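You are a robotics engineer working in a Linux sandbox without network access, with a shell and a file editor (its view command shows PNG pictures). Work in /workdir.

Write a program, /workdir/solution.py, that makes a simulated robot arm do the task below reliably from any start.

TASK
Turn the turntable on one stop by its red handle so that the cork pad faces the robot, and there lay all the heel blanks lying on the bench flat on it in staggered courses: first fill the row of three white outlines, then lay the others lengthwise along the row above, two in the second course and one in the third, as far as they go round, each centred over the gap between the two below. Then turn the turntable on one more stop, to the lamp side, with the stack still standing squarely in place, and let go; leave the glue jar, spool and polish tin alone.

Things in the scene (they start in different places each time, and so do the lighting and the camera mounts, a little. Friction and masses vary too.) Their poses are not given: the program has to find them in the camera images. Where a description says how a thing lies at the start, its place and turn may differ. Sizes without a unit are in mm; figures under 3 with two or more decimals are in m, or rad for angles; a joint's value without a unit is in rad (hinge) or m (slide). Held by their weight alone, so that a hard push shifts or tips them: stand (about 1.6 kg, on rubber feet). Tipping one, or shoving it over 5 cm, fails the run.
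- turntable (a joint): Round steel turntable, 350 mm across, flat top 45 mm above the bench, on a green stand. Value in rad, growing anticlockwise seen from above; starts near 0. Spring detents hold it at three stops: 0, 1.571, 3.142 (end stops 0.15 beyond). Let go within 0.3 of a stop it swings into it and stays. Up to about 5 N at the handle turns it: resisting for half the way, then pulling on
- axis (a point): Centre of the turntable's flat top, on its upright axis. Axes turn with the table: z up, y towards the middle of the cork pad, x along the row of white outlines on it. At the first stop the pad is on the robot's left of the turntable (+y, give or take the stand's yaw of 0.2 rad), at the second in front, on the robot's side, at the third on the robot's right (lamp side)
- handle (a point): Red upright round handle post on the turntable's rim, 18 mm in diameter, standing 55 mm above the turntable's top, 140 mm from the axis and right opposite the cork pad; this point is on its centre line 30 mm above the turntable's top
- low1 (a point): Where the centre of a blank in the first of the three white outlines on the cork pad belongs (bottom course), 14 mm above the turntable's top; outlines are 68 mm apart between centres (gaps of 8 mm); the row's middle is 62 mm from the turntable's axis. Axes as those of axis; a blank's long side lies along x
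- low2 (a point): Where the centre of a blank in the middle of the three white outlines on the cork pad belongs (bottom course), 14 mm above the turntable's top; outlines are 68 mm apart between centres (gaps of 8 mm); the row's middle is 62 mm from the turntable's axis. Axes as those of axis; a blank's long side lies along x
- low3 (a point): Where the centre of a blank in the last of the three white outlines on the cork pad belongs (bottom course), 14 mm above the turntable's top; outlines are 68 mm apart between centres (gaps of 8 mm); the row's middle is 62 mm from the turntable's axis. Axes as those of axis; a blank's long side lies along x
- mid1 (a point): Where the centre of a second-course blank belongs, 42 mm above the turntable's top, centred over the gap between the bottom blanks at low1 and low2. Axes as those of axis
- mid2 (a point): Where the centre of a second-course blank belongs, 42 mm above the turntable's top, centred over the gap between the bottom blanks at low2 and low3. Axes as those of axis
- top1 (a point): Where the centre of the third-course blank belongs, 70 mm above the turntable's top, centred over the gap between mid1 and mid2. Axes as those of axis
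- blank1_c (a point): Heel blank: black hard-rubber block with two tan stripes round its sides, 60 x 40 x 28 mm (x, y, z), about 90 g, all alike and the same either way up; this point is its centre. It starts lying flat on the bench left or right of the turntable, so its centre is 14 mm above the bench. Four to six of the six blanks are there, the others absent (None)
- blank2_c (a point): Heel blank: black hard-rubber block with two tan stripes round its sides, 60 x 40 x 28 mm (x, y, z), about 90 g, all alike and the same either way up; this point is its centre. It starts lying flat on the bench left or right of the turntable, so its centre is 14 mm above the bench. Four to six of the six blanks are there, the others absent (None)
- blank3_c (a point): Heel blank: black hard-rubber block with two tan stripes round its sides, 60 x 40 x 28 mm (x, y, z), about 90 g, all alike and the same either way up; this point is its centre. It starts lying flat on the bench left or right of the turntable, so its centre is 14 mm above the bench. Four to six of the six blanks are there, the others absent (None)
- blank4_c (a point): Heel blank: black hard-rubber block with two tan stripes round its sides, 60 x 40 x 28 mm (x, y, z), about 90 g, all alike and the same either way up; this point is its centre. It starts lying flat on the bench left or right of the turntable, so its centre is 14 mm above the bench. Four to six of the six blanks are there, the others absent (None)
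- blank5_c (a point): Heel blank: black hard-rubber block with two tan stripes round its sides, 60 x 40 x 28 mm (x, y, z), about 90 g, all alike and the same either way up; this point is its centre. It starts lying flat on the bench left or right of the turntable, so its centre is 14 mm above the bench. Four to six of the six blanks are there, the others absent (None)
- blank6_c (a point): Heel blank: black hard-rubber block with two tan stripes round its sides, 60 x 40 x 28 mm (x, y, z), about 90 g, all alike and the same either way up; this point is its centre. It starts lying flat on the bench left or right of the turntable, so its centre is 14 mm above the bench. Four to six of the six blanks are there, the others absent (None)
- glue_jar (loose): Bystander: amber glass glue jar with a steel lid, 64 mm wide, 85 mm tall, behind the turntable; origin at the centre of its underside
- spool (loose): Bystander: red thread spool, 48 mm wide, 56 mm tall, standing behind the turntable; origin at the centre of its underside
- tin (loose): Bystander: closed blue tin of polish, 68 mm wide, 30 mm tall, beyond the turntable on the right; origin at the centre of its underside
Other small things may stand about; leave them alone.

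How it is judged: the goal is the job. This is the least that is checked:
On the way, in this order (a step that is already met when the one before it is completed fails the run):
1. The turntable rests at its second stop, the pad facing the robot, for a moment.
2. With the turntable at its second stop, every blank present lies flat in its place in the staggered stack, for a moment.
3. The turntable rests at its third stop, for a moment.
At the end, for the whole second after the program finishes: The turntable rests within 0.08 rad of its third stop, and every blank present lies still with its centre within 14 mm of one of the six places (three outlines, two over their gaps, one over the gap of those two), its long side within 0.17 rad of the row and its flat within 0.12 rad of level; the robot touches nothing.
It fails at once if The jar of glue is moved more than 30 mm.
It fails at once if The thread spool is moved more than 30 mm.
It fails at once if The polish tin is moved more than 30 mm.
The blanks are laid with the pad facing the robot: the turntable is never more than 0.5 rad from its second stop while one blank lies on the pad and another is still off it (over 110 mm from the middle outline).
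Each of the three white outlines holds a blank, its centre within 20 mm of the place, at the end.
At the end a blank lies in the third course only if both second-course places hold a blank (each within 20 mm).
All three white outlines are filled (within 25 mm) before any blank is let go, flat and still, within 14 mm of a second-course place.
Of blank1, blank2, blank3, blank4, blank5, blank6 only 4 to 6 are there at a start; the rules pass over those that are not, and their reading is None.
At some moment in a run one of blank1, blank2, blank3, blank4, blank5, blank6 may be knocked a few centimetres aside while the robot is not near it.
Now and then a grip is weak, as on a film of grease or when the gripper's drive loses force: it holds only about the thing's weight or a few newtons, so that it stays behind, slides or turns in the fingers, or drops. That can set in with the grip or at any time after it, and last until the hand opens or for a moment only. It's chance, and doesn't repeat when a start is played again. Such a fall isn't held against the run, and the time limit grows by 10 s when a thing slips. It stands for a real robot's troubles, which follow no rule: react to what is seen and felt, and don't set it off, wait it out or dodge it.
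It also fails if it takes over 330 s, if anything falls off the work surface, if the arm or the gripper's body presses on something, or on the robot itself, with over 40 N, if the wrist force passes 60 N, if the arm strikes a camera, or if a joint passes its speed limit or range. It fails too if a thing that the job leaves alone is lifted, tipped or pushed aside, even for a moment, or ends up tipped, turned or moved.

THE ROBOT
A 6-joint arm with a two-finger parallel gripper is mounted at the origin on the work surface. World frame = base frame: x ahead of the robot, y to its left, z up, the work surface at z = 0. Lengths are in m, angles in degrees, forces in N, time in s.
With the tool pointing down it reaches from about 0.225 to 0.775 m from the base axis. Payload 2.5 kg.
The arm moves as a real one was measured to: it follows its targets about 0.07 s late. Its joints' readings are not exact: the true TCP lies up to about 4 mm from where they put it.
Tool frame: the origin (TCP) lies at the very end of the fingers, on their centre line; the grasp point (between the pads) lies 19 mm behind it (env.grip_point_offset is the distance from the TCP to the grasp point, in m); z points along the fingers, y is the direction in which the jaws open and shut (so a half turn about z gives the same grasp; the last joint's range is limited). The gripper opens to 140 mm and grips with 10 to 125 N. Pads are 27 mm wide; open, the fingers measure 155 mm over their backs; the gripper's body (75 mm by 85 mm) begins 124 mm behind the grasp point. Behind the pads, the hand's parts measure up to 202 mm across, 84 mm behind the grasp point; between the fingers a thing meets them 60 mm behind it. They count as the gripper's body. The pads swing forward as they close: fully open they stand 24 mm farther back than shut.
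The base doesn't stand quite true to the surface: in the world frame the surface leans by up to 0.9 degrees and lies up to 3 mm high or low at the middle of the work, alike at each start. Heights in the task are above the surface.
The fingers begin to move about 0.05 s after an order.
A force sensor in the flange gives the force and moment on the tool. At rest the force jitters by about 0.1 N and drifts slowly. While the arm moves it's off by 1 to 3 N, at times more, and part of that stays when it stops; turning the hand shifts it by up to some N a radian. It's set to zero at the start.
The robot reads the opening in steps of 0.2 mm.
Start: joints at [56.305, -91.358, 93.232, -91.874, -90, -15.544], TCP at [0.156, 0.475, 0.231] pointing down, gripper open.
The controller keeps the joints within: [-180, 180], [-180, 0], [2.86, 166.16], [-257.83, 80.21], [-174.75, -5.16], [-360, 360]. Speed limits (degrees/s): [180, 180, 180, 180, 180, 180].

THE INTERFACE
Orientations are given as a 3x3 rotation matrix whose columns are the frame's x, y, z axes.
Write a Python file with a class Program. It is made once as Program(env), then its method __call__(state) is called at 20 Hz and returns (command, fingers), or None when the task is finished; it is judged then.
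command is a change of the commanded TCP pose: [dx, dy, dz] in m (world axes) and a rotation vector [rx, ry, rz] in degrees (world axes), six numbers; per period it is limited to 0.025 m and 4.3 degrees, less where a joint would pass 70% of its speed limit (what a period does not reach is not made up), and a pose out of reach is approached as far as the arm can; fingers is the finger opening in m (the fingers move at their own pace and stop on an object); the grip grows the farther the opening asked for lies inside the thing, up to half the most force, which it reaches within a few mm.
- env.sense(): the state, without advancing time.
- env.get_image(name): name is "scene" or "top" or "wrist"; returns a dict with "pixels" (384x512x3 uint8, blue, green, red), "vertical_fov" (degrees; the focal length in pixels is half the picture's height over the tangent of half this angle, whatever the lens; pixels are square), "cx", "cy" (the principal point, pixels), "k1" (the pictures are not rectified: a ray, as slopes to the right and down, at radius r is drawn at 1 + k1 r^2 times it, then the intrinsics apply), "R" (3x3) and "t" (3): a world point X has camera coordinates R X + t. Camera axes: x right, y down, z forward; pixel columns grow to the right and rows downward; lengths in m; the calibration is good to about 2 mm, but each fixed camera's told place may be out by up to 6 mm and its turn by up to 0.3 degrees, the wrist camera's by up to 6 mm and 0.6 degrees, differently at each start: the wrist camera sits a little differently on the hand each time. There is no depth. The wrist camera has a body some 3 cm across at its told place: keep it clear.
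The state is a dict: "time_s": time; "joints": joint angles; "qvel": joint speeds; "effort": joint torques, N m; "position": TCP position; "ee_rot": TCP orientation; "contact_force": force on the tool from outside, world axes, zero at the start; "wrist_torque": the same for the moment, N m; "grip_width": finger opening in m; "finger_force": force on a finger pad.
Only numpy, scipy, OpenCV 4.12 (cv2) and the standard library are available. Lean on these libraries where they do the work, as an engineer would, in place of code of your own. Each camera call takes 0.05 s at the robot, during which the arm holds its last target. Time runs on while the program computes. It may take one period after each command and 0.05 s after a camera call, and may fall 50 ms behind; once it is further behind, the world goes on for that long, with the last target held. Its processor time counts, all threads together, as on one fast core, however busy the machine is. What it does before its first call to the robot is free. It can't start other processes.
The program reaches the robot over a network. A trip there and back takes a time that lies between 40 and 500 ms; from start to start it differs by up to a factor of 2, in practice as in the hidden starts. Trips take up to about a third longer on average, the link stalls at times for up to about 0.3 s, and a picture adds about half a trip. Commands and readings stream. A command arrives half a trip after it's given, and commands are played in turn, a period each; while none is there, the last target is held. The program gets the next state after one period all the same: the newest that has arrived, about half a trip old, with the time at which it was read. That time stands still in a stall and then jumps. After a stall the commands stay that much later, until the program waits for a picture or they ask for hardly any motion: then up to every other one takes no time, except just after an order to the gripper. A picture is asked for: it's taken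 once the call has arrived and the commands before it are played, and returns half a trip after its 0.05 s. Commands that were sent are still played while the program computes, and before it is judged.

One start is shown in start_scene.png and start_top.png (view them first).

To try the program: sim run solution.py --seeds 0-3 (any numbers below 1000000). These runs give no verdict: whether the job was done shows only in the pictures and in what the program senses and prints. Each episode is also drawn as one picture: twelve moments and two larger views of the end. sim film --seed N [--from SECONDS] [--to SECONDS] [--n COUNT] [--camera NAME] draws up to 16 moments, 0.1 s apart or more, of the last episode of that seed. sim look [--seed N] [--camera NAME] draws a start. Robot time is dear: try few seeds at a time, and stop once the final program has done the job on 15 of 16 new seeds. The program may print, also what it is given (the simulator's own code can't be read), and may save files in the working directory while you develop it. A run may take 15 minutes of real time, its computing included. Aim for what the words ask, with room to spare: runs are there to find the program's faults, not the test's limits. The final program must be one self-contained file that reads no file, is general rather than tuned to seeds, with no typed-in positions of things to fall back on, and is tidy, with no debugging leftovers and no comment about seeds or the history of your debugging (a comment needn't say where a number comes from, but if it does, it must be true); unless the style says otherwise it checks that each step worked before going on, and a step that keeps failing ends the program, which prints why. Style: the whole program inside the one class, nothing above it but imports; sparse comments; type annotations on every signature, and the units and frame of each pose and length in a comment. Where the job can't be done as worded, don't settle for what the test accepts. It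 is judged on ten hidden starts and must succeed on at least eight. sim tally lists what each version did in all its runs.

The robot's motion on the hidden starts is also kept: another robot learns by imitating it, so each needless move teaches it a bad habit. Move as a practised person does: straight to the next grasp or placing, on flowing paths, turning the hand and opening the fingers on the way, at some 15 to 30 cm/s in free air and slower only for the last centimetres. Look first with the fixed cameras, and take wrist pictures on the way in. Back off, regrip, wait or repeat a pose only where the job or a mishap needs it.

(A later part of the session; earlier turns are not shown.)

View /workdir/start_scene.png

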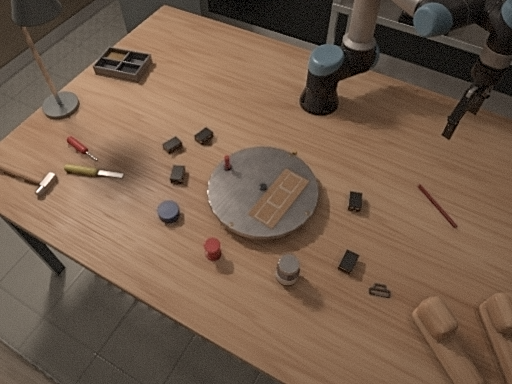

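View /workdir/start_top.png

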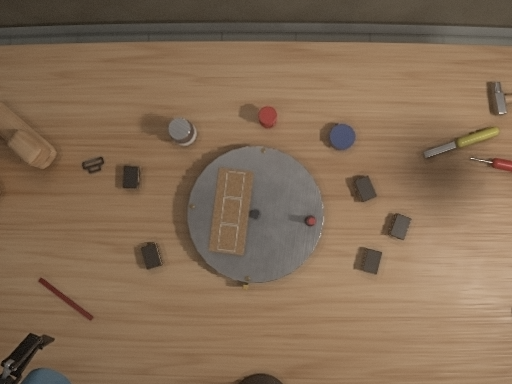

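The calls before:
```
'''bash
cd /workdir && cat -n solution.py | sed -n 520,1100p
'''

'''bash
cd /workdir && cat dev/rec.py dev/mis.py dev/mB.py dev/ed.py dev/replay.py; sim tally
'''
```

```text
   520	        """The TCP height that clears everything along the straight way to xy."""
   521	        points, way = self.obstacles(), xy - self.posture[:2]
   522	        offset = points[:, :2] - self.posture[:2]
   523	        share = np.clip(offset @ way / (way @ way + 1e-9), 0, 1)
   524	        beside = np.linalg.norm(offset - share[:, None] * way, axis=1) < 0.06
   525	        return points[beside, 2].max(initial=0.055) + 0.03
   526	
   527	    def free_patch(self, tilt: float) -> np.ndarray:
   528	        """The xy of a roomy spot on the bench; a tilted hand also needs room on its far side."""
   529	        xs, ys = np.arange(0.3, 0.44 if tilt else 0.6, 0.02), np.arange(0.18, 0.41, 0.02)
   530	        spots = np.array(list(product(xs, np.r_[ys, -ys])))
   531	        spots = spots[np.linalg.norm(spots - self.table[:2], axis=1) > self.TABLE_RADIUS]
   532	        points = self.obstacles()
   533	        room = cKDTree(points[:, :2]).query(spots)[0]
   534	        for ahead in np.arange(0.03, 0.25, 0.03) if tilt else ():
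   535	            tall = points[points[:, 2] > ahead / np.tan(tilt) - 0.045]
   536	            if len(tall):
   537	                room = np.minimum(room, cKDTree(tall[:, :2]).query(spots + [ahead, 0])[0])
   538	        distance = np.linalg.norm(spots - self.posture[:2], axis=1)
   539	        return spots[np.argmax(np.minimum(room, 0.095 if tilt else 0.07) - 0.03 * distance)]
   540	
   541	    # ---------------------------------------------------------------- motion
   542	
   543	    def step(self, posture: np.ndarray) -> tuple[np.ndarray, float]:
   544	        """The command to the next posture: m and degrees, base frame."""
   545	        old, new = (self.base_from_bench @ self.hand(p) for p in (self.posture, posture))
   546	        self.posture = posture
   547	        turn = Rotation.from_matrix(new[:3, :3] @ old[:3, :3].T).as_rotvec(degrees=True)
   548	        return np.r_[new[:3, 3] - old[:3, 3], turn], self.opening
   549	
   550	    def ticks(self, duration: float) -> np.ndarray:
   551	        return self.PERIOD * np.arange(1, np.ceil(duration / self.PERIOD - 1e-6) + 1)
   552	
   553	    @staticmethod
   554	    def progress(time: np.ndarray, duration: float, ramp: float) -> np.ndarray:
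   555	        """The share of a way covered, at a speed that rises and falls smoothly over the ramp time."""
   556	        def covered(t: np.ndarray) -> np.ndarray:
   557	            rising = np.clip(t, 0, ramp)
   558	            return (rising - ramp / np.pi * np.sin(np.pi * rising / ramp)) / 2 + np.maximum(t - ramp, 0)
   559	
   560	        return (covered(time) - covered(time - (duration - ramp))) / (duration - ramp)
   561	
   562	    def move(self, route: Sequence[tuple[np.ndarray, float]], alarm: Optional[Test] = None,
   563	             opening: Optional[float] = None) -> Steps:
   564	        """Flows through (posture, speed) waypoints, rounding the corners; False if the alarm stopped it.
   565	
   566	        The fingers take the new opening on the last leg."""
   567	        if np.abs(self.state["qvel"]).max() < 0.5 and np.abs(self.lag()).max() > 0.01:
   568	            yield from self.wait(0.8, self.arrived)
   569	            if not self.arrived():  # The arm has fallen short of a command.
   570	                self.posture = self.posture - self.lag()
   571	        legs, last, end, last_ramp = [], self.posture, 0.0, 0.0
   572	        for posture, speed in route:
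   573	            length, angle = np.linalg.norm((posture - last).reshape(2, 3), axis=1)
   574	            ramp = float(np.clip(np.sqrt(length / 0.7 + angle / 4), 0.1, 0.45))
   575	            duration = max(length / speed, angle / self.TURN_RATE, ramp) + ramp
   576	            start = end - min(ramp, last_ramp)
   577	            legs.append((posture - last, start, duration, ramp))
   578	            last, end, last_ramp = posture, start + duration, ramp
   579	        times, velocity = self.ticks(end), np.zeros(6)
   580	        path = self.posture + sum(np.outer(self.progress(times - t, span, r), change) for change, t, span, r in legs)
   581	        for time, posture in zip(times, path):
   582	            if alarm is not None and alarm():
   583	                velocity[2] = max(velocity[2], 0.0)
   584	                for share in (0.75, 0.5, 0.25) if np.abs(velocity).max() > 0.001 else ():
   585	                    yield self.step(self.posture + share * velocity)
   586	                return False
   587	            if opening is not None and time > start + ramp:
   588	                self.opening = opening
   589	            velocity = posture - self.posture
   590	            yield self.step(posture)
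   591	        return True
   592	
   593	    def travel(self, xy: np.ndarray, yaw: float, opening: float, floor: float, alarm: Optional[Test] = None) -> Steps:
   594	        """Rises clear of all things on the way and flies to xy, arriving no lower than the floor."""
   595	        cruise = self.cruise_height(xy)
   596	        goal = np.r_[xy, max(cruise, floor), yaw, 0.0, 0.0]
   597	        route = [(goal, self.FAST)]
   598	        if self.posture[2] < cruise - 0.005:
   599	            route.insert(0, (np.r_[self.posture[:2], cruise, self.posture[3:]], self.FAST))
   600	        return (yield from self.move(route, alarm, opening))
   601	
   602	    def back_off(self) -> Steps:
   603	        yield self.step(np.r_[self.posture[:2], max(self.posture[2], self.sensed_posture()[2]), self.posture[3:]])
   604	        yield from self.move([(self.posture + [0, 0, 0.05, 0, 0, 0], self.FAST)])
   605	
   606	    def wait(self, seconds: float, until: Optional[Test] = None) -> Steps:
   607	        for _ in self.ticks(seconds):
   608	            if until is not None and until():
   609	                return
   610	            yield np.zeros(6), self.opening
   611	
   612	    def sensed_posture(self) -> np.ndarray:
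   613	        hand = self.bench_from_base @ self.pose(self.state["position"], self.state["ee_rot"])
   614	        yaw, pitch, roll = Rotation.from_matrix(hand[:3, :3] * [1, -1, -1]).as_euler("ZYX")
   615	        return np.r_[hand[:3, 3], yaw, -pitch, roll]
   616	
   617	    def lag(self) -> np.ndarray:
   618	        """The commanded posture less the sensed one."""
   619	        lag = self.posture - self.sensed_posture()
   620	        return np.r_[lag[:3], (lag[3:] + np.pi) % (2 * np.pi) - np.pi]
   621	
   622	    def arrived(self) -> bool:
   623	        return np.linalg.norm(self.lag()[:3]) < 0.001 and np.linalg.norm(self.lag()[3:]) < 0.01
   624	
   625	    def empty_handed(self) -> bool:
   626	        return self.state["finger_force"] < 0.3 and self.state["grip_width"] < self.opening + 0.0003
   627	
   628	    def shut(self) -> bool:
   629	        return self.state["finger_force"] > 3.0 or self.empty_handed()
   630	
   631	    @staticmethod
   632	    def tip_setback(opening: float) -> float:
   633	        """How far behind the TCP the fingertips stand at an opening."""
   634	        return 0.024 * (max(opening, 0.0) / 0.14) ** 2.4
   635	
   636	    def bump_guard(self) -> Test:
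   637	        rest = self.state["contact_force"][2]
   638	
   639	        def bumped() -> bool:
   640	            return self.state["contact_force"][2] - rest > 8.0
   641	
   642	        return bumped
   643	
   644	    # ---------------------------------------------------------------- geometry
   645	
   646	    @staticmethod
   647	    def pose(position: Sequence[float], rotation: np.ndarray) -> np.ndarray:
   648	        pose = np.eye(4)
   649	        pose[:3, :3], pose[:3, 3] = rotation, position
   650	        return pose
   651	
   652	    @staticmethod
   653	    def spin(angle: float) -> np.ndarray:
   654	        c, s = np.cos(angle), np.sin(angle)
   655	        return np.array([[c, -s, 0], [s, c, 0], [0, 0, 1]])
   656	
   657	    @staticmethod
   658	    def apply(pose: np.ndarray, points: np.ndarray) -> np.ndarray:
   659	        return points @ pose[:3, :3].T + pose[:3, 3]
   660	
   661	    def hand(self, posture: np.ndarray) -> np.ndarray:
   662	        yaw, tilt, roll = posture[3:]
   663	        return self.pose(posture[:3], Rotation.from_euler("ZYX", [yaw, -tilt, roll + np.pi]).as_matrix())
   664	
   665	    def table_frame(self, table: np.ndarray) -> np.ndarray:
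   666	        return self.pose([table[0], table[1], 0.0], self.spin(table[2] - np.pi / 2))
   667	
   668	    def on_table(self, points: Sequence) -> np.ndarray:
   669	        """From the table frame to the bench frame."""
   670	        return self.apply(self.table_frame(self.table), np.asarray(points))
   671	
   672	    def move_table(self, table: np.ndarray) -> None:
   673	        carry = self.table_frame(table) @ np.linalg.inv(self.table_frame(self.table))
   674	        for blank in self.blanks:
   675	            if blank.pose[2, 3] > self.TABLE_TOP:
   676	                blank.pose = carry @ blank.pose
   677	        self.table = table
   678	
   679	    def corners(self, pose: np.ndarray) -> np.ndarray:
   680	        return self.apply(pose, self.CORNERS)
   681	
   682	    def top(self, pose: np.ndarray) -> np.ndarray:
   683	        """The corners, four by four, of the faces of a blank that look upwards."""
   684	        corners = self.corners(pose)
   685	        return np.vstack([corners[self.CORNERS[:, k] * pose[2, k] > 0] for k in range(3) if abs(pose[2, k]) > 0.55])
   686	
   687	    @staticmethod
   688	    def flat(pose: np.ndarray) -> bool:
   689	        return abs(pose[2, 2]) > 0.95
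   690	
   691	    def overlap(self, a: np.ndarray, b: np.ndarray) -> float:
   692	        """The common part of two blanks' footprints, as a share of the second."""
   693	        first, second = (cv2.convexHull(np.float32(self.top(p)[:, :2] * 1000)) for p in (a, b))
   694	        return cv2.intersectConvexConvex(first, second)[0] / cv2.contourArea(second)
   695	
   696	    @staticmethod
   697	    def alike(a: np.ndarray, b: np.ndarray, within: float = 0.008) -> bool:
   698	        parallel = np.abs((a[:3, :3] * b[:3, :3]).sum(0)).min() > np.cos(0.11 * within / 0.008)
   699	        return bool(parallel and np.linalg.norm(a[:3, 3] - b[:3, 3]) < within)
   700	
   701	    # ---------------------------------------------------------------- cameras
   702	
   703	    def look(self, name: str) -> Record:
   704	        """A picture, with its camera's pose and the pixels that the robot does not hide."""
   705	        shot = self.env.get_image(name)
   706	        self.state = self.env.sense()
   707	        camera = self.bench_from_base @ np.linalg.inv(self.pose(shot["t"], shot["R"]))
   708	        if name == "wrist":
   709	            hand = camera @ np.linalg.inv(self.mount)
   710	            camera = self.wrist_camera(hand)
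   711	        else:
   712	            hand = self.hand(self.sensed_posture())
   713	            camera[:3, 3] += self.camera_shift[name]
   714	        pixels = shot["pixels"].astype(np.float32)
   715	        view = Record(name=name, camera=camera, hand=hand, centre=np.array([shot["cx"], shot["cy"]]), k1=shot["k1"],
   716	                      focal=len(pixels) / 2 / np.tan(np.radians(shot["vertical_fov"]) / 2),
   717	                      light=cv2.cvtColor(pixels, cv2.COLOR_BGR2GRAY),
   718	                      warmth=cv2.GaussianBlur(pixels[..., 2] - pixels[..., 0], (0, 0), 0.8))
   719	        view.known = ~(self.finger_mask(view) if name == "wrist" else self.arm_mask(view))
   720	        return view
   721	
   722	    def wrist_camera(self, hand: np.ndarray) -> np.ndarray:
   723	        return hand @ self.pose(self.mount_fix[:3], self.spin(-self.mount_fix[3])) @ self.mount
   724	
   725	    def observe(self, name: str, held: Optional[np.ndarray] = None) -> Record:
   726	        """A picture, lined up with the turntable and marked; held is a blank's pose in the tool frame."""
   727	        view = self.look(name)
   728	        hidden = [] if held is None else [self.corners(view.hand @ held)]
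   729	        sight = self.fit_table(view, self.table, hidden=hidden)
   730	        if sight is not None and name == "wrist":
   731	            self.calibrate(sight)
   732	            view.camera = self.wrist_camera(view.hand)
   733	        elif sight is not None:
   734	            for place in (self.camera_shift[name], view.camera[:3, 3]):
   735	                place[:2] += self.table[:2] - sight.table[:2]
   736	        self.mark_blanks(view, hidden)
   737	        return view
   738	
   739	    @staticmethod
   740	    def project(view: Record, points: np.ndarray) -> np.ndarray:
   741	        local = (points - view.camera[:3, 3]) @ view.camera[:3, :3]
   742	        slope = np.clip(local[..., :2] / np.maximum(local[..., 2:], 0.02), -1.4, 1.4)
   743	        return slope * (1 + view.k1 * (slope ** 2).sum(-1, keepdims=True)) * view.focal + view.centre
   744	
   745	    @staticmethod
   746	    def unproject(view: Record, pixels: np.ndarray, z: float) -> np.ndarray:
   747	        drawn = (np.reshape(pixels, (-1, 1, 2)) - view.centre) / view.focal
   748	        slope = cv2.undistortPoints(drawn, np.eye(3), np.array([view.k1, 0, 0, 0]))[:, 0]
   749	        rays = np.c_[slope, np.ones(len(slope))] @ view.camera[:3, :3].T
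   750	        return view.camera[:3, 3] + rays * (z - view.camera[2, 3]) / rays[:, 2:]
   751	
   752	    @staticmethod
   753	    def pixel_size(view: Record, point: np.ndarray) -> float:
   754	        return max((point - view.camera[:3, 3]) @ view.camera[:3, 2], 0.1) / view.focal
   755	
   756	    def sample(self, view: Record, image: np.ndarray, points: np.ndarray) -> np.ndarray:
   757	        return cv2.remap(np.float32(image), np.float32(self.project(view, points)), None, cv2.INTER_LINEAR)
   758	
   759	    def silhouettes(self, view: Record, bodies: Sequence[np.ndarray], grow: float = 0.0) -> np.ndarray:
   760	        """The mask of the convex hulls of point sets, each grown by a distance."""
   761	        mask = np.zeros(view.light.shape, np.uint8)
   762	        for points in bodies:
   763	            hull = cv2.convexHull(np.int32(np.round(self.project(view, points))))
   764	            cv2.fillConvexPoly(mask, hull, 1)
   765	            if grow:
   766	                cv2.polylines(mask, [hull], True, 1, 1 + round(2 * grow / self.pixel_size(view, points.mean(0))))
   767	        return mask > 0
   768	
   769	    @staticmethod
   770	    def loft(sections: Sequence[tuple[float, float, float, float]], side: int) -> np.ndarray:
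   771	        """The corners of cross-sections given as z, half depth, inner and outer y; m, tool frame."""
   772	        return np.array([(x, side * y, z) for z, depth, *span in sections for y in span for x in (-depth, depth)])
   773	
   774	    def finger_mask(self, view: Record) -> np.ndarray:
   775	        half = self.state["grip_width"] / 2
   776	        tip = -self.tip_setback(2 * half)  # m, tool frame, as are the parts
< truncated lines 258-384 >
...s
   904	
   905	    def mark_blanks(self, view: Record, held: Sequence[np.ndarray] = ()) -> None:
   906	        """Rates each pixel from 0 to 1 as the top of a blank: grey among wood and cork, dark on steel."""
   907	        colour = view.warmth / (cv2.GaussianBlur(view.light, (0, 0), 1.8) + 3)
   908	        wood = (view.known & (colour > 0.2))[::4, ::4]
   909	        view.colour = colour / np.median(colour[::4, ::4][wood])
   910	        view.shade = view.light / np.median(view.light[::4, ::4][wood])
   911	        tint = np.maximum(view.colour, -2 * view.colour)
   912	        if view.name == "wrist":
   913	            tint += 0.25 * view.shade
   914	            # Haze on the lens tints the blanks, so the limit follows the greyest broad dark patch near by.
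   915	            greyest = cv2.erode(cv2.dilate(np.where(view.shade < 0.75, tint, 1), np.ones((11, 11))), np.ones((45, 45)))
   916	            marks = 0.5 + (np.where(greyest < 0.85, np.clip(greyest + 0.27, 0.62, 0.95), 0.62) - tint) / 0.25
   917	        else:  # Colour is blurred over much of a blank at this distance, so darkness counts for more.
   918	            marks = 0.5 + (1.25 - tint - 0.8 * view.shade) / 0.35
   919	        pad = [(x, self.ROW + y, self.TABLE_TOP) for x, y in product(*np.outer(self.PAD_HALF - 0.005, (-1, 1)))]
   920	        steel = self.silhouettes(view, [self.on_table(self.rim())], 0.005) & ~self.silhouettes(view, [self.on_table(pad)])
   921	        if (steel & view.known).any():
   922	            light = np.where(view.known, view.light, np.median(view.light[steel & view.known]))
   923	            size = round(0.09 / 4 / self.pixel_size(view, self.on_table([0, 0, 0.1]))) | 1
   924	            lit = ndimage.grey_closing(cv2.resize(light, None, fx=0.25, fy=0.25, interpolation=cv2.INTER_AREA), size)
   925	            # Where a blank is expected, glare on it is likelier than a shadow on the steel.
   926	            expected = self.silhouettes(view, [self.top(b.pose) for b in self.blanks] + list(held))
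   927	            dark = 0.5 + (np.where(expected, 0.8, 0.63) - view.light / (cv2.resize(lit, light.shape[::-1]) + 1)) / 0.2
   928	            marks = np.where(steel, np.minimum(marks, dark), marks)
   929	        view.marks = np.float32(np.clip(marks, 0, 1))
   930	        # On a striped face only the bands between the stripes are marked.
   931	        bridge = np.ones((11, 11) if view.name == "wrist" else (3, 3))
   932	        view.bridged = cv2.dilate(cv2.morphologyEx(view.marks, cv2.MORPH_CLOSE, bridge), np.ones((3, 3)))
   933	        columns = [np.vstack([top, top * [1, 1, 0] + [0, 0, foot]])
   934	                   for tops, foot in ((self.posts(), self.TABLE_TOP), (self.bystanders, 0.0)) for top in tops]
   935	        view.known &= ~self.silhouettes(view, columns, 0.002)
   936	
   937	    @staticmethod
   938	    def outside(vertices: np.ndarray, points: np.ndarray) -> np.ndarray:
   939	        """How far outside the vertices' convex hull each point of a plane lies; negative inside."""
   940	        hull = vertices[cv2.convexHull(np.float32(vertices), returnPoints=False)[:, 0]]
   941	        edges = np.roll(hull, -1, 0) - hull
   942	        normals = edges[:, ::-1] * [1, -1] / (np.linalg.norm(edges, axis=1, keepdims=True) + 1e-9)
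   943	        return (normals @ points.T - (normals * hull).sum(1, keepdims=True)).max(0)
   944	
   945	    def paint(self, view: Record, pixels: np.ndarray, pose: np.ndarray, bounds: np.ndarray) -> Record:
   946	        """Lays a blank over the bounds expected at some pixels: least marks, least bridged marks, most marks."""
   947	        top, body = (self.outside(self.project(view, p), pixels) for p in (self.top(pose), self.corners(pose)))
   948	        inset, sides = (0.8, 0.4) if view.name == "wrist" else (0.0, 0.7)
   949	        face, cover = (np.clip(0.5 - (distance + inset) / 3, 0, 1) for distance in (top, body))
   950	        on_top = [1, 0, 1] if self.flat(pose) else [0, 1, 1]
   951	        bounds = np.outer(on_top, face) + np.outer([0, 0, sides], cover - face) + (1 - cover) * bounds
   952	        return Record(bounds=bounds, face=face, distance=body)
   953	
   954	    def patch(self, view: Record, pose: np.ndarray, others: Sequence[Blank], reach: float) -> Record:
   955	        """The pixels round a blank that nothing hides, with the marks that the blanks behind it explain."""
   956	        def nearness(of: np.ndarray) -> float:
   957	            return 100 * of[2, 3] - np.linalg.norm(of[:2, 3] - view.camera[:2, 3])
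   958	
   959	        size, outline = self.pixel_size(view, pose[:3, 3]), self.project(view, self.corners(pose))
   960	        low, high = (np.maximum(p, 0).astype(int) for p in (outline.min(0) - reach / size, outline.max(0) + reach / size))
   961	        stride = max(1, round(0.0019 / size))
   962	        window = np.s_[low[1]:high[1]:stride, low[0]:high[0]:stride]
   963	        near = sorted((b.pose for b in others if np.linalg.norm(b.pose[:2, 3] - pose[:2, 3]) < 0.11 + reach), key=nearness)
   964	        front = [self.corners(p) for p in near if nearness(p) > nearness(pose)]
   965	        known = view.known[window] & ~self.silhouettes(view, front, 0.0015)[window]
   966	        pixels = np.argwhere(known)[:, ::-1] * stride + low
   967	        bounds = np.zeros((3, len(pixels)))
   968	        for behind in near[:len(near) - len(front)]:
   969	            bounds = self.paint(view, pixels, behind, bounds).bounds
   970	        return Record(view=view, pixels=pixels, marks=view.marks[window][known], bridged=view.bridged[window][known],
   971	                      bounds=bounds, size=size, cell=stride * size)
   972	
   973	    def fit_blank(self, views: Sequence[Record], pose: np.ndarray, others: Sequence[Blank],
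   974	                  free: Sequence[int] = (0, 1, 3), starts: Sequence[np.ndarray] = (), passes: int = 3) -> Record:
   975	        """Fits those of a blank's x, y, z, yaw that are free, from its pose or the best of some changes to it.
   976	
   977	        Gives the share of its top in sight, a score up to 1, the marked area that it explains (gain) and
   978	        how much more that is than at the given pose (improvement), both in m^2."""
   979	        reach = 0.014 + max((np.hypot(*s[:2]) + 0.008 * abs(s[3]) for s in starts), default=0.0)
   980	        patches = [p for p in (self.patch(view, pose, others, reach) for view in views) if len(p.pixels)]
   981	        if not patches:
   982	            return Record(pose=pose, seen=0.0, score=0.0, gain=0.0, improvement=0.0, misfit=0.0)
   983	        axes = np.eye(4)[list(free)]
   984	
   985	        def shifted(x: np.ndarray) -> np.ndarray:
   986	            change = x @ axes
   987	            return self.pose(pose[:3, 3] + change[:3], self.spin(change[3]) @ pose[:3, :3])
   988	
   989	        def misses(p: Record, bounds: np.ndarray) -> np.ndarray:
   990	            return np.maximum(np.array([bounds[0] - p.marks, bounds[1] - p.bridged, p.marks - bounds[2]]), 0).sum(0) * p.cell
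   991	
   992	        def residuals(x: np.ndarray) -> np.ndarray:
   993	            trial = shifted(x)
   994	            parts = [misses(p, self.paint(p.view, p.pixels, trial, p.bounds).bounds) for p in patches]
   995	            return np.concatenate(parts + [x * (axes @ [0.2, 0.2, 0.2, 0.003])]) * 1000
   996	
   997	        options = [np.zeros(len(free))] + [axes @ start for start in starts]
   998	        costs = [np.square(residuals(x)).sum() for x in options]
   999	        solution = least_squares(residuals, options[int(np.argmin(costs))], x_scale=axes @ [0.003, 0.003, 0.003, 0.1],
  1000	                                 ftol=5e-3, max_nfev=10)
  1001	        fit = Record(pose=shifted(solution.x), seen=0.0, gain=0.0, improvement=(costs[0] - 2 * solution.cost) * 1e-6)
  1002	        if passes > 1 and np.linalg.norm((solution.x @ axes)[:2]) > 0.009:
  1003	            again = self.fit_blank(views, fit.pose, others, free, passes=passes - 1)
  1004	            again.improvement += fit.improvement
  1005	            return again
  1006	        misfit, area = 0.0, 1e-6
  1007	        for p in patches:
  1008	            painted = self.paint(p.view, p.pixels, fit.pose, p.bounds)
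  1009	            wrong, face = np.square(misses(p, painted.bounds)), painted.face.sum() * p.cell ** 2
  1010	            whole = cv2.contourArea(cv2.convexHull(np.float32(self.project(p.view, self.top(fit.pose)))))
  1011	            fit.gain += np.square(misses(p, p.bounds)).sum() - wrong.sum()
  1012	            fit.seen = max(fit.seen, face / (whole * p.size ** 2 + 1e-9))
  1013	            misfit, area = misfit + wrong[painted.distance * p.size < 0.006].sum(), area + face
  1014	        fit.misfit, fit.score = misfit, 1 - misfit / area
  1015	        return fit
  1016	
  1017	    def refresh(self, view: Record, wanted: int) -> None:
  1018	        """Checks the known blanks against a new picture, and looks for missing or displaced ones."""
  1019	        self.recent = [view] + self.recent[:2]
  1020	        fits = {blank: self.check(view, blank) for blank in self.blanks}
  1021	        settled: list[Program.Blank] = []
  1022	        # The worst mismatch is put right first, as it may account for those of its neighbours.
  1023	        while doubts := [blank for blank, fit in fits.items() if fit.doubt and blank not in settled]:
  1024	            blank = doubts[int(np.argmax([fits[b].doubt for b in doubts]))]
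  1025	            place, known = blank.pose[:3, 3], list(self.blanks)
  1026	            self.revise(view, blank, fits[blank])
  1027	            settled += [blank] + [b for b in self.blanks if b not in known]
  1028	            fits = {b: fits[b] if b in fits and np.linalg.norm(b.pose[:3, 3] - place) > 0.11 else self.check(view, b)
  1029	                    for b in self.blanks}
  1030	        laid = self.filled().values()
  1031	        for blank, fit in fits.items():
  1032	            blank.close_up = fit.close_up
  1033	            if fit.close_up and blank not in laid and self.alike(fit.pose, blank.pose, 0.012):
  1034	                blank.pose = fit.pose
  1035	        # A blank that nothing accounts for replaces the least evident one near it.
  1036	        for pixel in self.blobs(view, 1, 0.5) if len(self.blanks) == wanted else ():
  1037	            extra = [fit for fit in self.explain([view], pixel) if fit.gain > 700e-6 and fit.score > 0.75
  1038	                     and fit.seen > 0.6 and self.overhead(view, fit.pose)]
  1039	            near = {b: fits[b].gain for b in self.blanks if extra and fits[b].gain < min(1000e-6, extra[0].gain)
  1040	                    and not self.covered(b) and np.linalg.norm(b.pose[:2, 3] - extra[0].pose[:2, 3]) < 0.12}
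  1041	            if near:
  1042	                self.blanks.remove(min(near, key=near.get))
  1043	                self.recent = [view]
  1044	        while len(self.blanks) < wanted and self.find_blank(self.recent):
  1045	            pass
  1046	
  1047	    def check(self, view: Record, blank: Blank) -> Record:
  1048	        """Refits a known blank; the doubt is the area (m^2) that speaks against its pose, if that is telling."""
  1049	        wrist, raised = view.name == "wrist", blank.pose[2, 3] > self.TABLE_TOP + self.SIZE[2] + 0.01
  1050	        if not self.overhead(view, blank.pose):
  1051	            return Record(pose=blank.pose, gain=0.0, doubt=0.0, close_up=False)
  1052	        along = np.outer([-0.036, -0.018, 0.018, 0.036], np.r_[self.table_frame(self.table)[:3, 0], 0.0])
  1053	        others = [b for b in self.blanks if b is not blank]
  1054	        fit = self.fit_blank([view], blank.pose, others, starts=along if wrist and raised else ())
  1055	        fit.close_up = wrist and fit.seen > 0.7
  1056	        fit.good = (fit.score > 0.88 and fit.gain > (200e-6 if raised else 1400e-6 * fit.seen) and fit.seen > 0.3
  1057	                    and not self.clashes(fit.pose, others, 0.3))
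  1058	        moved = not self.alike(fit.pose, blank.pose) and fit.improvement > (450e-6 if wrist else 900e-6)
  1059	        absent = fit.gain - fit.improvement < -250e-6 or (fit.misfit > 450e-6 and fit.score < 0.6)
  1060	        unclear = fit.close_up and not (blank.sure and fit.good) and blank not in self.filled().values()
  1061	        fit.doubt = max(fit.improvement, fit.misfit, 1e-6) if moved or absent or unclear else 0.0
  1062	        return fit
  1063	
  1064	    def revise(self, view: Record, blank: Blank, fit: Record) -> None:
  1065	        """Follows a blank that has moved, or else identifies it anew."""
  1066	        if blank.sure:
  1067	            self.recent = [view]  # Older pictures may be from before a knock.
  1068	        if blank.sure and fit.good or self.covered(blank):
  1069	            blank.pose, blank.sure = fit.pose, blank.sure and fit.good
  1070	        else:
  1071	            self.blanks.remove(blank)
  1072	            self.find_blank(self.recent, [blank.pose])
  1073	
  1074	    @staticmethod
  1075	    def overhead(view: Record, pose: np.ndarray) -> bool:
  1076	        """Whether a camera looks down on a blank steeply enough to tell its top from its sides."""
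  1077	        sightline = view.camera[:3, 3] - pose[:3, 3]
  1078	        return np.hypot(*sightline[:2]) < 0.55 * sightline[2]
  1079	
  1080	    def find_blank(self, views: Sequence[Record], near: Sequence[np.ndarray] = ()) -> bool:
  1081	        """Adds the blank that best explains some pictures, seeking it in the first and near the given poses."""
  1082	        view = views[0]
  1083	        fits = [fit for pixel in self.blobs(view, 2, 0.3) for fit in self.explain(views, pixel)]
  1084	        if view.name == "wrist" and not any(fit.gain > 800e-6 * len(views) and fit.score > 0.85 for fit in fits):
  1085	            # On the stack little of a blank stands out.
  1086	            for pose in list(near) or [self.slot_pose(slot) for slot in self.vacant()]:
  1087	                top = self.top(pose)
  1088	                if (view.bridged * view.known)[self.silhouettes(view, [top])].sum() > 800:
  1089	                    fits += self.explain(views, self.project(view, top.mean(0)))
  1090	        fits = [fit for fit in fits if fit.seen > 0.6 and fit.gain > (450e-6 if view.name == "wrist" else 900e-6)]
  1091	        if not fits:
  1092	            return False
  1093	        best = fits[int(np.argmax([fit.gain for fit in fits]))]
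  1094	        alone = self.fit_blank([view], best.pose, self.blanks)
  1095	        close_up = view.name == "wrist" and alone.seen > 0.7
  1096	        pose = alone.pose if close_up and self.alike(alone.pose, best.pose) else best.pose
  1097	        self.blanks.append(self.Blank(pose, self.flat(pose) and alone.score > 0.9 and alone.gain > 300e-6, close_up))
  1098	        return True
  1099	
  1100	    def blobs(self, view: Record, most: int, level: float) -> list[np.ndarray]:
```

```text
import sys,os,time,pickle,traceback; sys.path[:0]=['/workdir','/workdir/dev']
import numpy as np, copy
import solution
np.set_printoptions(precision=1,suppress=True,linewidth=200)
class Tap:
    def __init__(s,env): s.env=env; s.sense=env.sense
    def get_image(s,n): s.last=s.env.get_image(n); return s.last
class Program(solution.Program):
    VERB=False; CAP=170
    def __init__(s,env):
        super().__init__(Tap(env)); s.shots=[]; s.log=[]; s.cur=None; s.f=None; s.done=0
    def look(s,name):
        s.close_shot(); b=s.snap()
        v=super().look(name); f=sys._getframe(1); f=f.f_back if f.f_code.co_name=='observe' else f
        s.cur=dict(name=name,shot=s.env.last,state=s.state,posture=s.posture.copy(),before=b,fits=[],by=f.f_code.co_name); s.curv=v
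        s.shots.append(s.cur); return v
    def snap(s): return dict(table=s.table.copy(),blanks=[(b.pose.copy(),b.sure,b.close_up) for b in s.blanks],camera_shift=copy.deepcopy(s.camera_shift),mount_fix=s.mount_fix.copy(),clues=list(s.clues),mount=s.mount,bystanders=s.bystanders,count=s.count)
    def close_shot(s):
        if s.cur is not None:
            s.cur['after']=s.snap(); s.cur['known']=s.curv.known; s.cur['ev']=np.uint8(255*s.curv.marks) if hasattr(s.curv,'marks') else None; s.cur=None
            if len(s.shots)>1:
                if s.f is None: s.n='/workdir/dev/run_%d.pkl'%(abs(s.shots[1]['shot']['t'][0])*1e6%1e5); print(s.n); s.f=open(s.n,'wb')
                for x in s.shots[s.done:]: pickle.dump(x,s.f)
                s.done=len(s.shots); s.f.flush()
    def fit_blank(s,views,pose,others,*a,**k):
        r=super().fit_blank(views,pose,others,*a,**k)
        if k.get('passes',1)==1 and sys._getframe(1).f_code.co_name!='fit_blank': s.shots[-1]['fits'].append(dict(by=sys._getframe(1).f_code.co_name,start=pose,**vars(r)))
        return r
    def refresh(s,views,*a):
        old={b:b.pose for b in s.blanks}; super().refresh(views,*a); f=lambda p:np.round(p[:3,3]*1000).astype(int).tolist()
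        gone=[f(p) for b,p in old.items() if b not in s.blanks or np.linalg.norm((b.pose-p)[:3,3])>.012 or (p[2,3]>.045 and not s.alike(p,b.pose))]
        new=[(f(b.pose),bool(b.sure)) for b in s.blanks if b not in old or f(old[b]) in gone]
        if gone or new: print('%.1f #%d %s'%(s.state['time_s'],len(s.shots)-1,s.shots[-1]['by']),gone,'->',new,list(s.filled()))
    def pick(s,plan):
        t=s.state['time_s']; d=(plan.grip-s.posture)[:2]*1000
        h=yield from super().pick(plan)
        if s.VERB or plan.axis!=1 or plan.margin<.006 or h is None or h.slot is None: print('%.1f pick'%t,plan.grip[:3]*1000,'ax',plan.axis,'margin %.1f'%(plan.margin*1e3),'slot',plan.slot,'corr',d,'sure',plan.blank.sure,'F %.1f'%s.state['finger_force'])
        return h
    def inspect(s,held):
        t0=s.table.copy(); p0=held.pose[:3,3].copy(); r=super().inspect(held); f=s.shots[-1]['fits'][1]
        if s.VERB or not r or f['score']<.9: print('%.1f held'%s.state['time_s'],(held.pose[:3,3]-p0)*1000,'dz %.1f score %.2f'%((f['pose']-f['start'])[2,3]*1e3,f['score']),'table',(s.table-t0)*1000)
        return r
    def search(s):
        print('%.1f search'%s.state['time_s'],len(s.blanks),s.count); yield from super().search()
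    def __call__(s,st):
        t=time.process_time()
        try: r=super().__call__(st)
        except Exception: print(traceback.format_exc()); r=None
        s.close_shot()
        s.log.append(dict(st,posture=s.posture.copy(),opening=s.opening,cpu=time.process_time()-t))
        if st['time_s']>s.CAP: r=None; print('capped')
        if r is None: print('fix',s.mount_fix*1e3,'top',s.camera_shift['top']*1e3); pickle.dump(s.log,open(s.n+'.log','wb'))
        return r
import sys; sys.path.insert(0,'/workdir/dev')
import rec, numpy as np
class Program(rec.Program):
    PUSH={}; DROP={}
    def __init__(s,env):
        super().__init__(env); s.picks=0; s.dropat=None; s.PUSH=dict(s.PUSH)
    def pick(s,plan):
        h=yield from super().pick(plan); s.picks+=1
        if s.picks in s.DROP: s.dropat=s.state['time_s']+s.DROP[s.picks]
        return h
    def lay(s,held):
        r=yield from super().lay(held); n=len(s.filled())
        if n in s.PUSH:
            slot,ang,dist,v=s.PUSH.pop(n); c=s.slot_pose(slot)[:3,3]; a=s.table[2]+np.radians(ang); d=np.array([np.cos(a),np.sin(a)])
            half=.02 if ang%180==0 else .03; yaw=s.nearest_yaw(a+np.pi/2); p=c[:2]-d*(half+.014); z=c[2]-.006
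            yield from s.travel(p,yaw,0.0,.15); yield from s.move([(np.r_[p,z,yaw,0,0],.2)])
            q=p+d*(dist+.007); yield from s.move([(np.r_[q,z,yaw,0,0],v)]); yield from s.move([(np.r_[p,z,yaw,0,0],.2)]); yield from s.move([(np.r_[p,.16,yaw,0,0],.25)])
            s.recent=[]; print('%.1f ** pushed'%s.state['time_s'],slot,ang)
        return r
    def __call__(s,st):
        r=super().__call__(st)
        if r is not None and s.dropat and st['time_s']>s.dropat:
            if st['time_s']>s.dropat+.25: s.dropat=None; print('%.1f ** dropped'%st['time_s'],s.posture[:3]*1e3)
            return r[0],r[1]+.004
        return r
import sys; sys.path.insert(0,'/workdir/dev')
import mis
class Program(mis.Program):
    PUSH={5:(0,0,.035,.3),6:(5,90,.028,.2)}; DROP={}; CAP=150
def edit(pairs,f='/workdir/solution.py'):
    s=open(f).read()
    for a,b in pairs:
        if isinstance(a,tuple):
            i=s.index(a[0]); j=s.index(a[1],i); s=s[:i]+b+s[j:]
        else:
            assert s.count(a)==1,(s.count(a),a); s=s.replace(a,b)
    open(f,'w').write(s)
from off0 import *
# replay: python replay.py run "[idx]" : chain beliefs through the listed shots
shots=load(sys.argv[1]); o=[]
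for chain in eval(sys.argv[2]):
  p=None
  for i in chain if isinstance(chain,tuple) else (chain,):
    s=shots[i]; q=restore(s,'before'); q.recent=[]
    if p is None: p=q
    else: p.env,p.state,p.posture=q.env,q.state,q.posture
    F=[]
    def spy(*a,**k):
        r=Program.fit_blank(p,*a,**k)
        if sys._getframe(1).f_code.co_name!='fit_blank' and r.seen>.15: F.append((sys._getframe(1).f_code.co_name[0],r))
        return r
    p.fit_blank=spy; t=time.process_time()
    if s['by']=='inspect':
        H=np.linalg.inv(p.hand(s['posture']))@s['fits'][0]['start']; vs=[]; ob=p.observe; p.observe=lambda *a:(vs.append(ob(*a)),vs[-1])[1]
        from types import SimpleNamespace as R
        p.inspect(R(pose=H)); v=vs[0]; del p.observe
    else: v=p.observe(s['name']); p.refresh(v,p.count-(s['by']=='pick'))
    E=sorted([r for k,r in F if k=='e'],key=lambda r:-r.gain)[:5]
    fm=lambda k,r:'[%s z%d s%.2f v%.1f g%d i%d]'%(k,r.pose[2,3]*1e3,r.score,r.seen,r.gain*1e6,r.improvement*1e6)
    print(i,s['by'],'%.2fs'%(time.process_time()-t),*[fm(k,r) for k,r in F if k!='e'],*[fm('e',r) for r in E],'=>',len(p.blanks),list(p.filled()),[np.round(b.pose[:3,3]*1e3).astype(int).tolist() for b in p.blanks if b not in p.filled().values()])
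    o+=[draw(p,v,s['shot']['pixels'],1),draw(p,v,cv2.cvtColor(np.uint8(v.marks*255),cv2.COLOR_GRAY2BGR),1)]; cv2.putText(o[-2],str(i),(5,18),0,.6,(0,255,255),2)
while len(o)%4: o.append(o[0]*0)
cv2.imwrite('dev/a.png',np.vstack([np.hstack(o[i:i+4]) for i in range(0,len(o),4)][:10]))
version 1, dev/cap.py: 2 runs, on seeds 0-1; peak wrist force 0 N, highest fall 0 mm, largest shift of a thing to be left alone 0 mm
version 2, dev/cap.py: 10 runs, on seeds 2-11; peak wrist force 0 N, highest fall 0 mm, largest shift of a thing to be left alone 0 mm
version 3, dev/explore.py: 1 runs, on seeds 0; peak wrist force 22 N, highest fall 0 mm, largest shift of a thing to be left alone 0 mm
version 4, dev/touch.py: 2 runs, on seeds 5-6; peak wrist force 22 N, highest fall 0 mm, largest shift of a thing to be left alone 0 mm
version 5, dev/recv.py: 3 runs, on seeds 7; peak wrist force 84 N, highest fall 6 mm, largest shift of a thing to be left alone 0 mm
version 6, dev/recv.py: 1 runs, on seeds 7; peak wrist force 9 N, highest fall 4 mm, largest shift of a thing to be left alone 0 mm
version 7, dev/recv.py: 1 runs, on seeds 7; peak wrist force 22 N, highest fall 3 mm, largest shift of a thing to be left alone 0 mm
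version 8, dev/rec.py: 4 runs, on seeds 0-3; peak wrist force 32 N, highest fall 2 mm, largest shift of a thing to be left alone 0 mm
version 9, dev/mA.py: 1 runs, on seeds 1; peak wrist force 11 N, highest fall 57 mm, largest shift of a thing to be left alone 0 mm
version 10, dev/mB.py: 1 runs, on seeds 4; peak wrist force 57 N, highest fall 1 mm, largest shift of a thing to be left alone 0 mm
version 11, dev/mC.py: 1 runs, on seeds 10; peak wrist force 11 N, highest fall 49 mm, largest shift of a thing to be left alone 0 mm
The program as it stands hasn't run.
```

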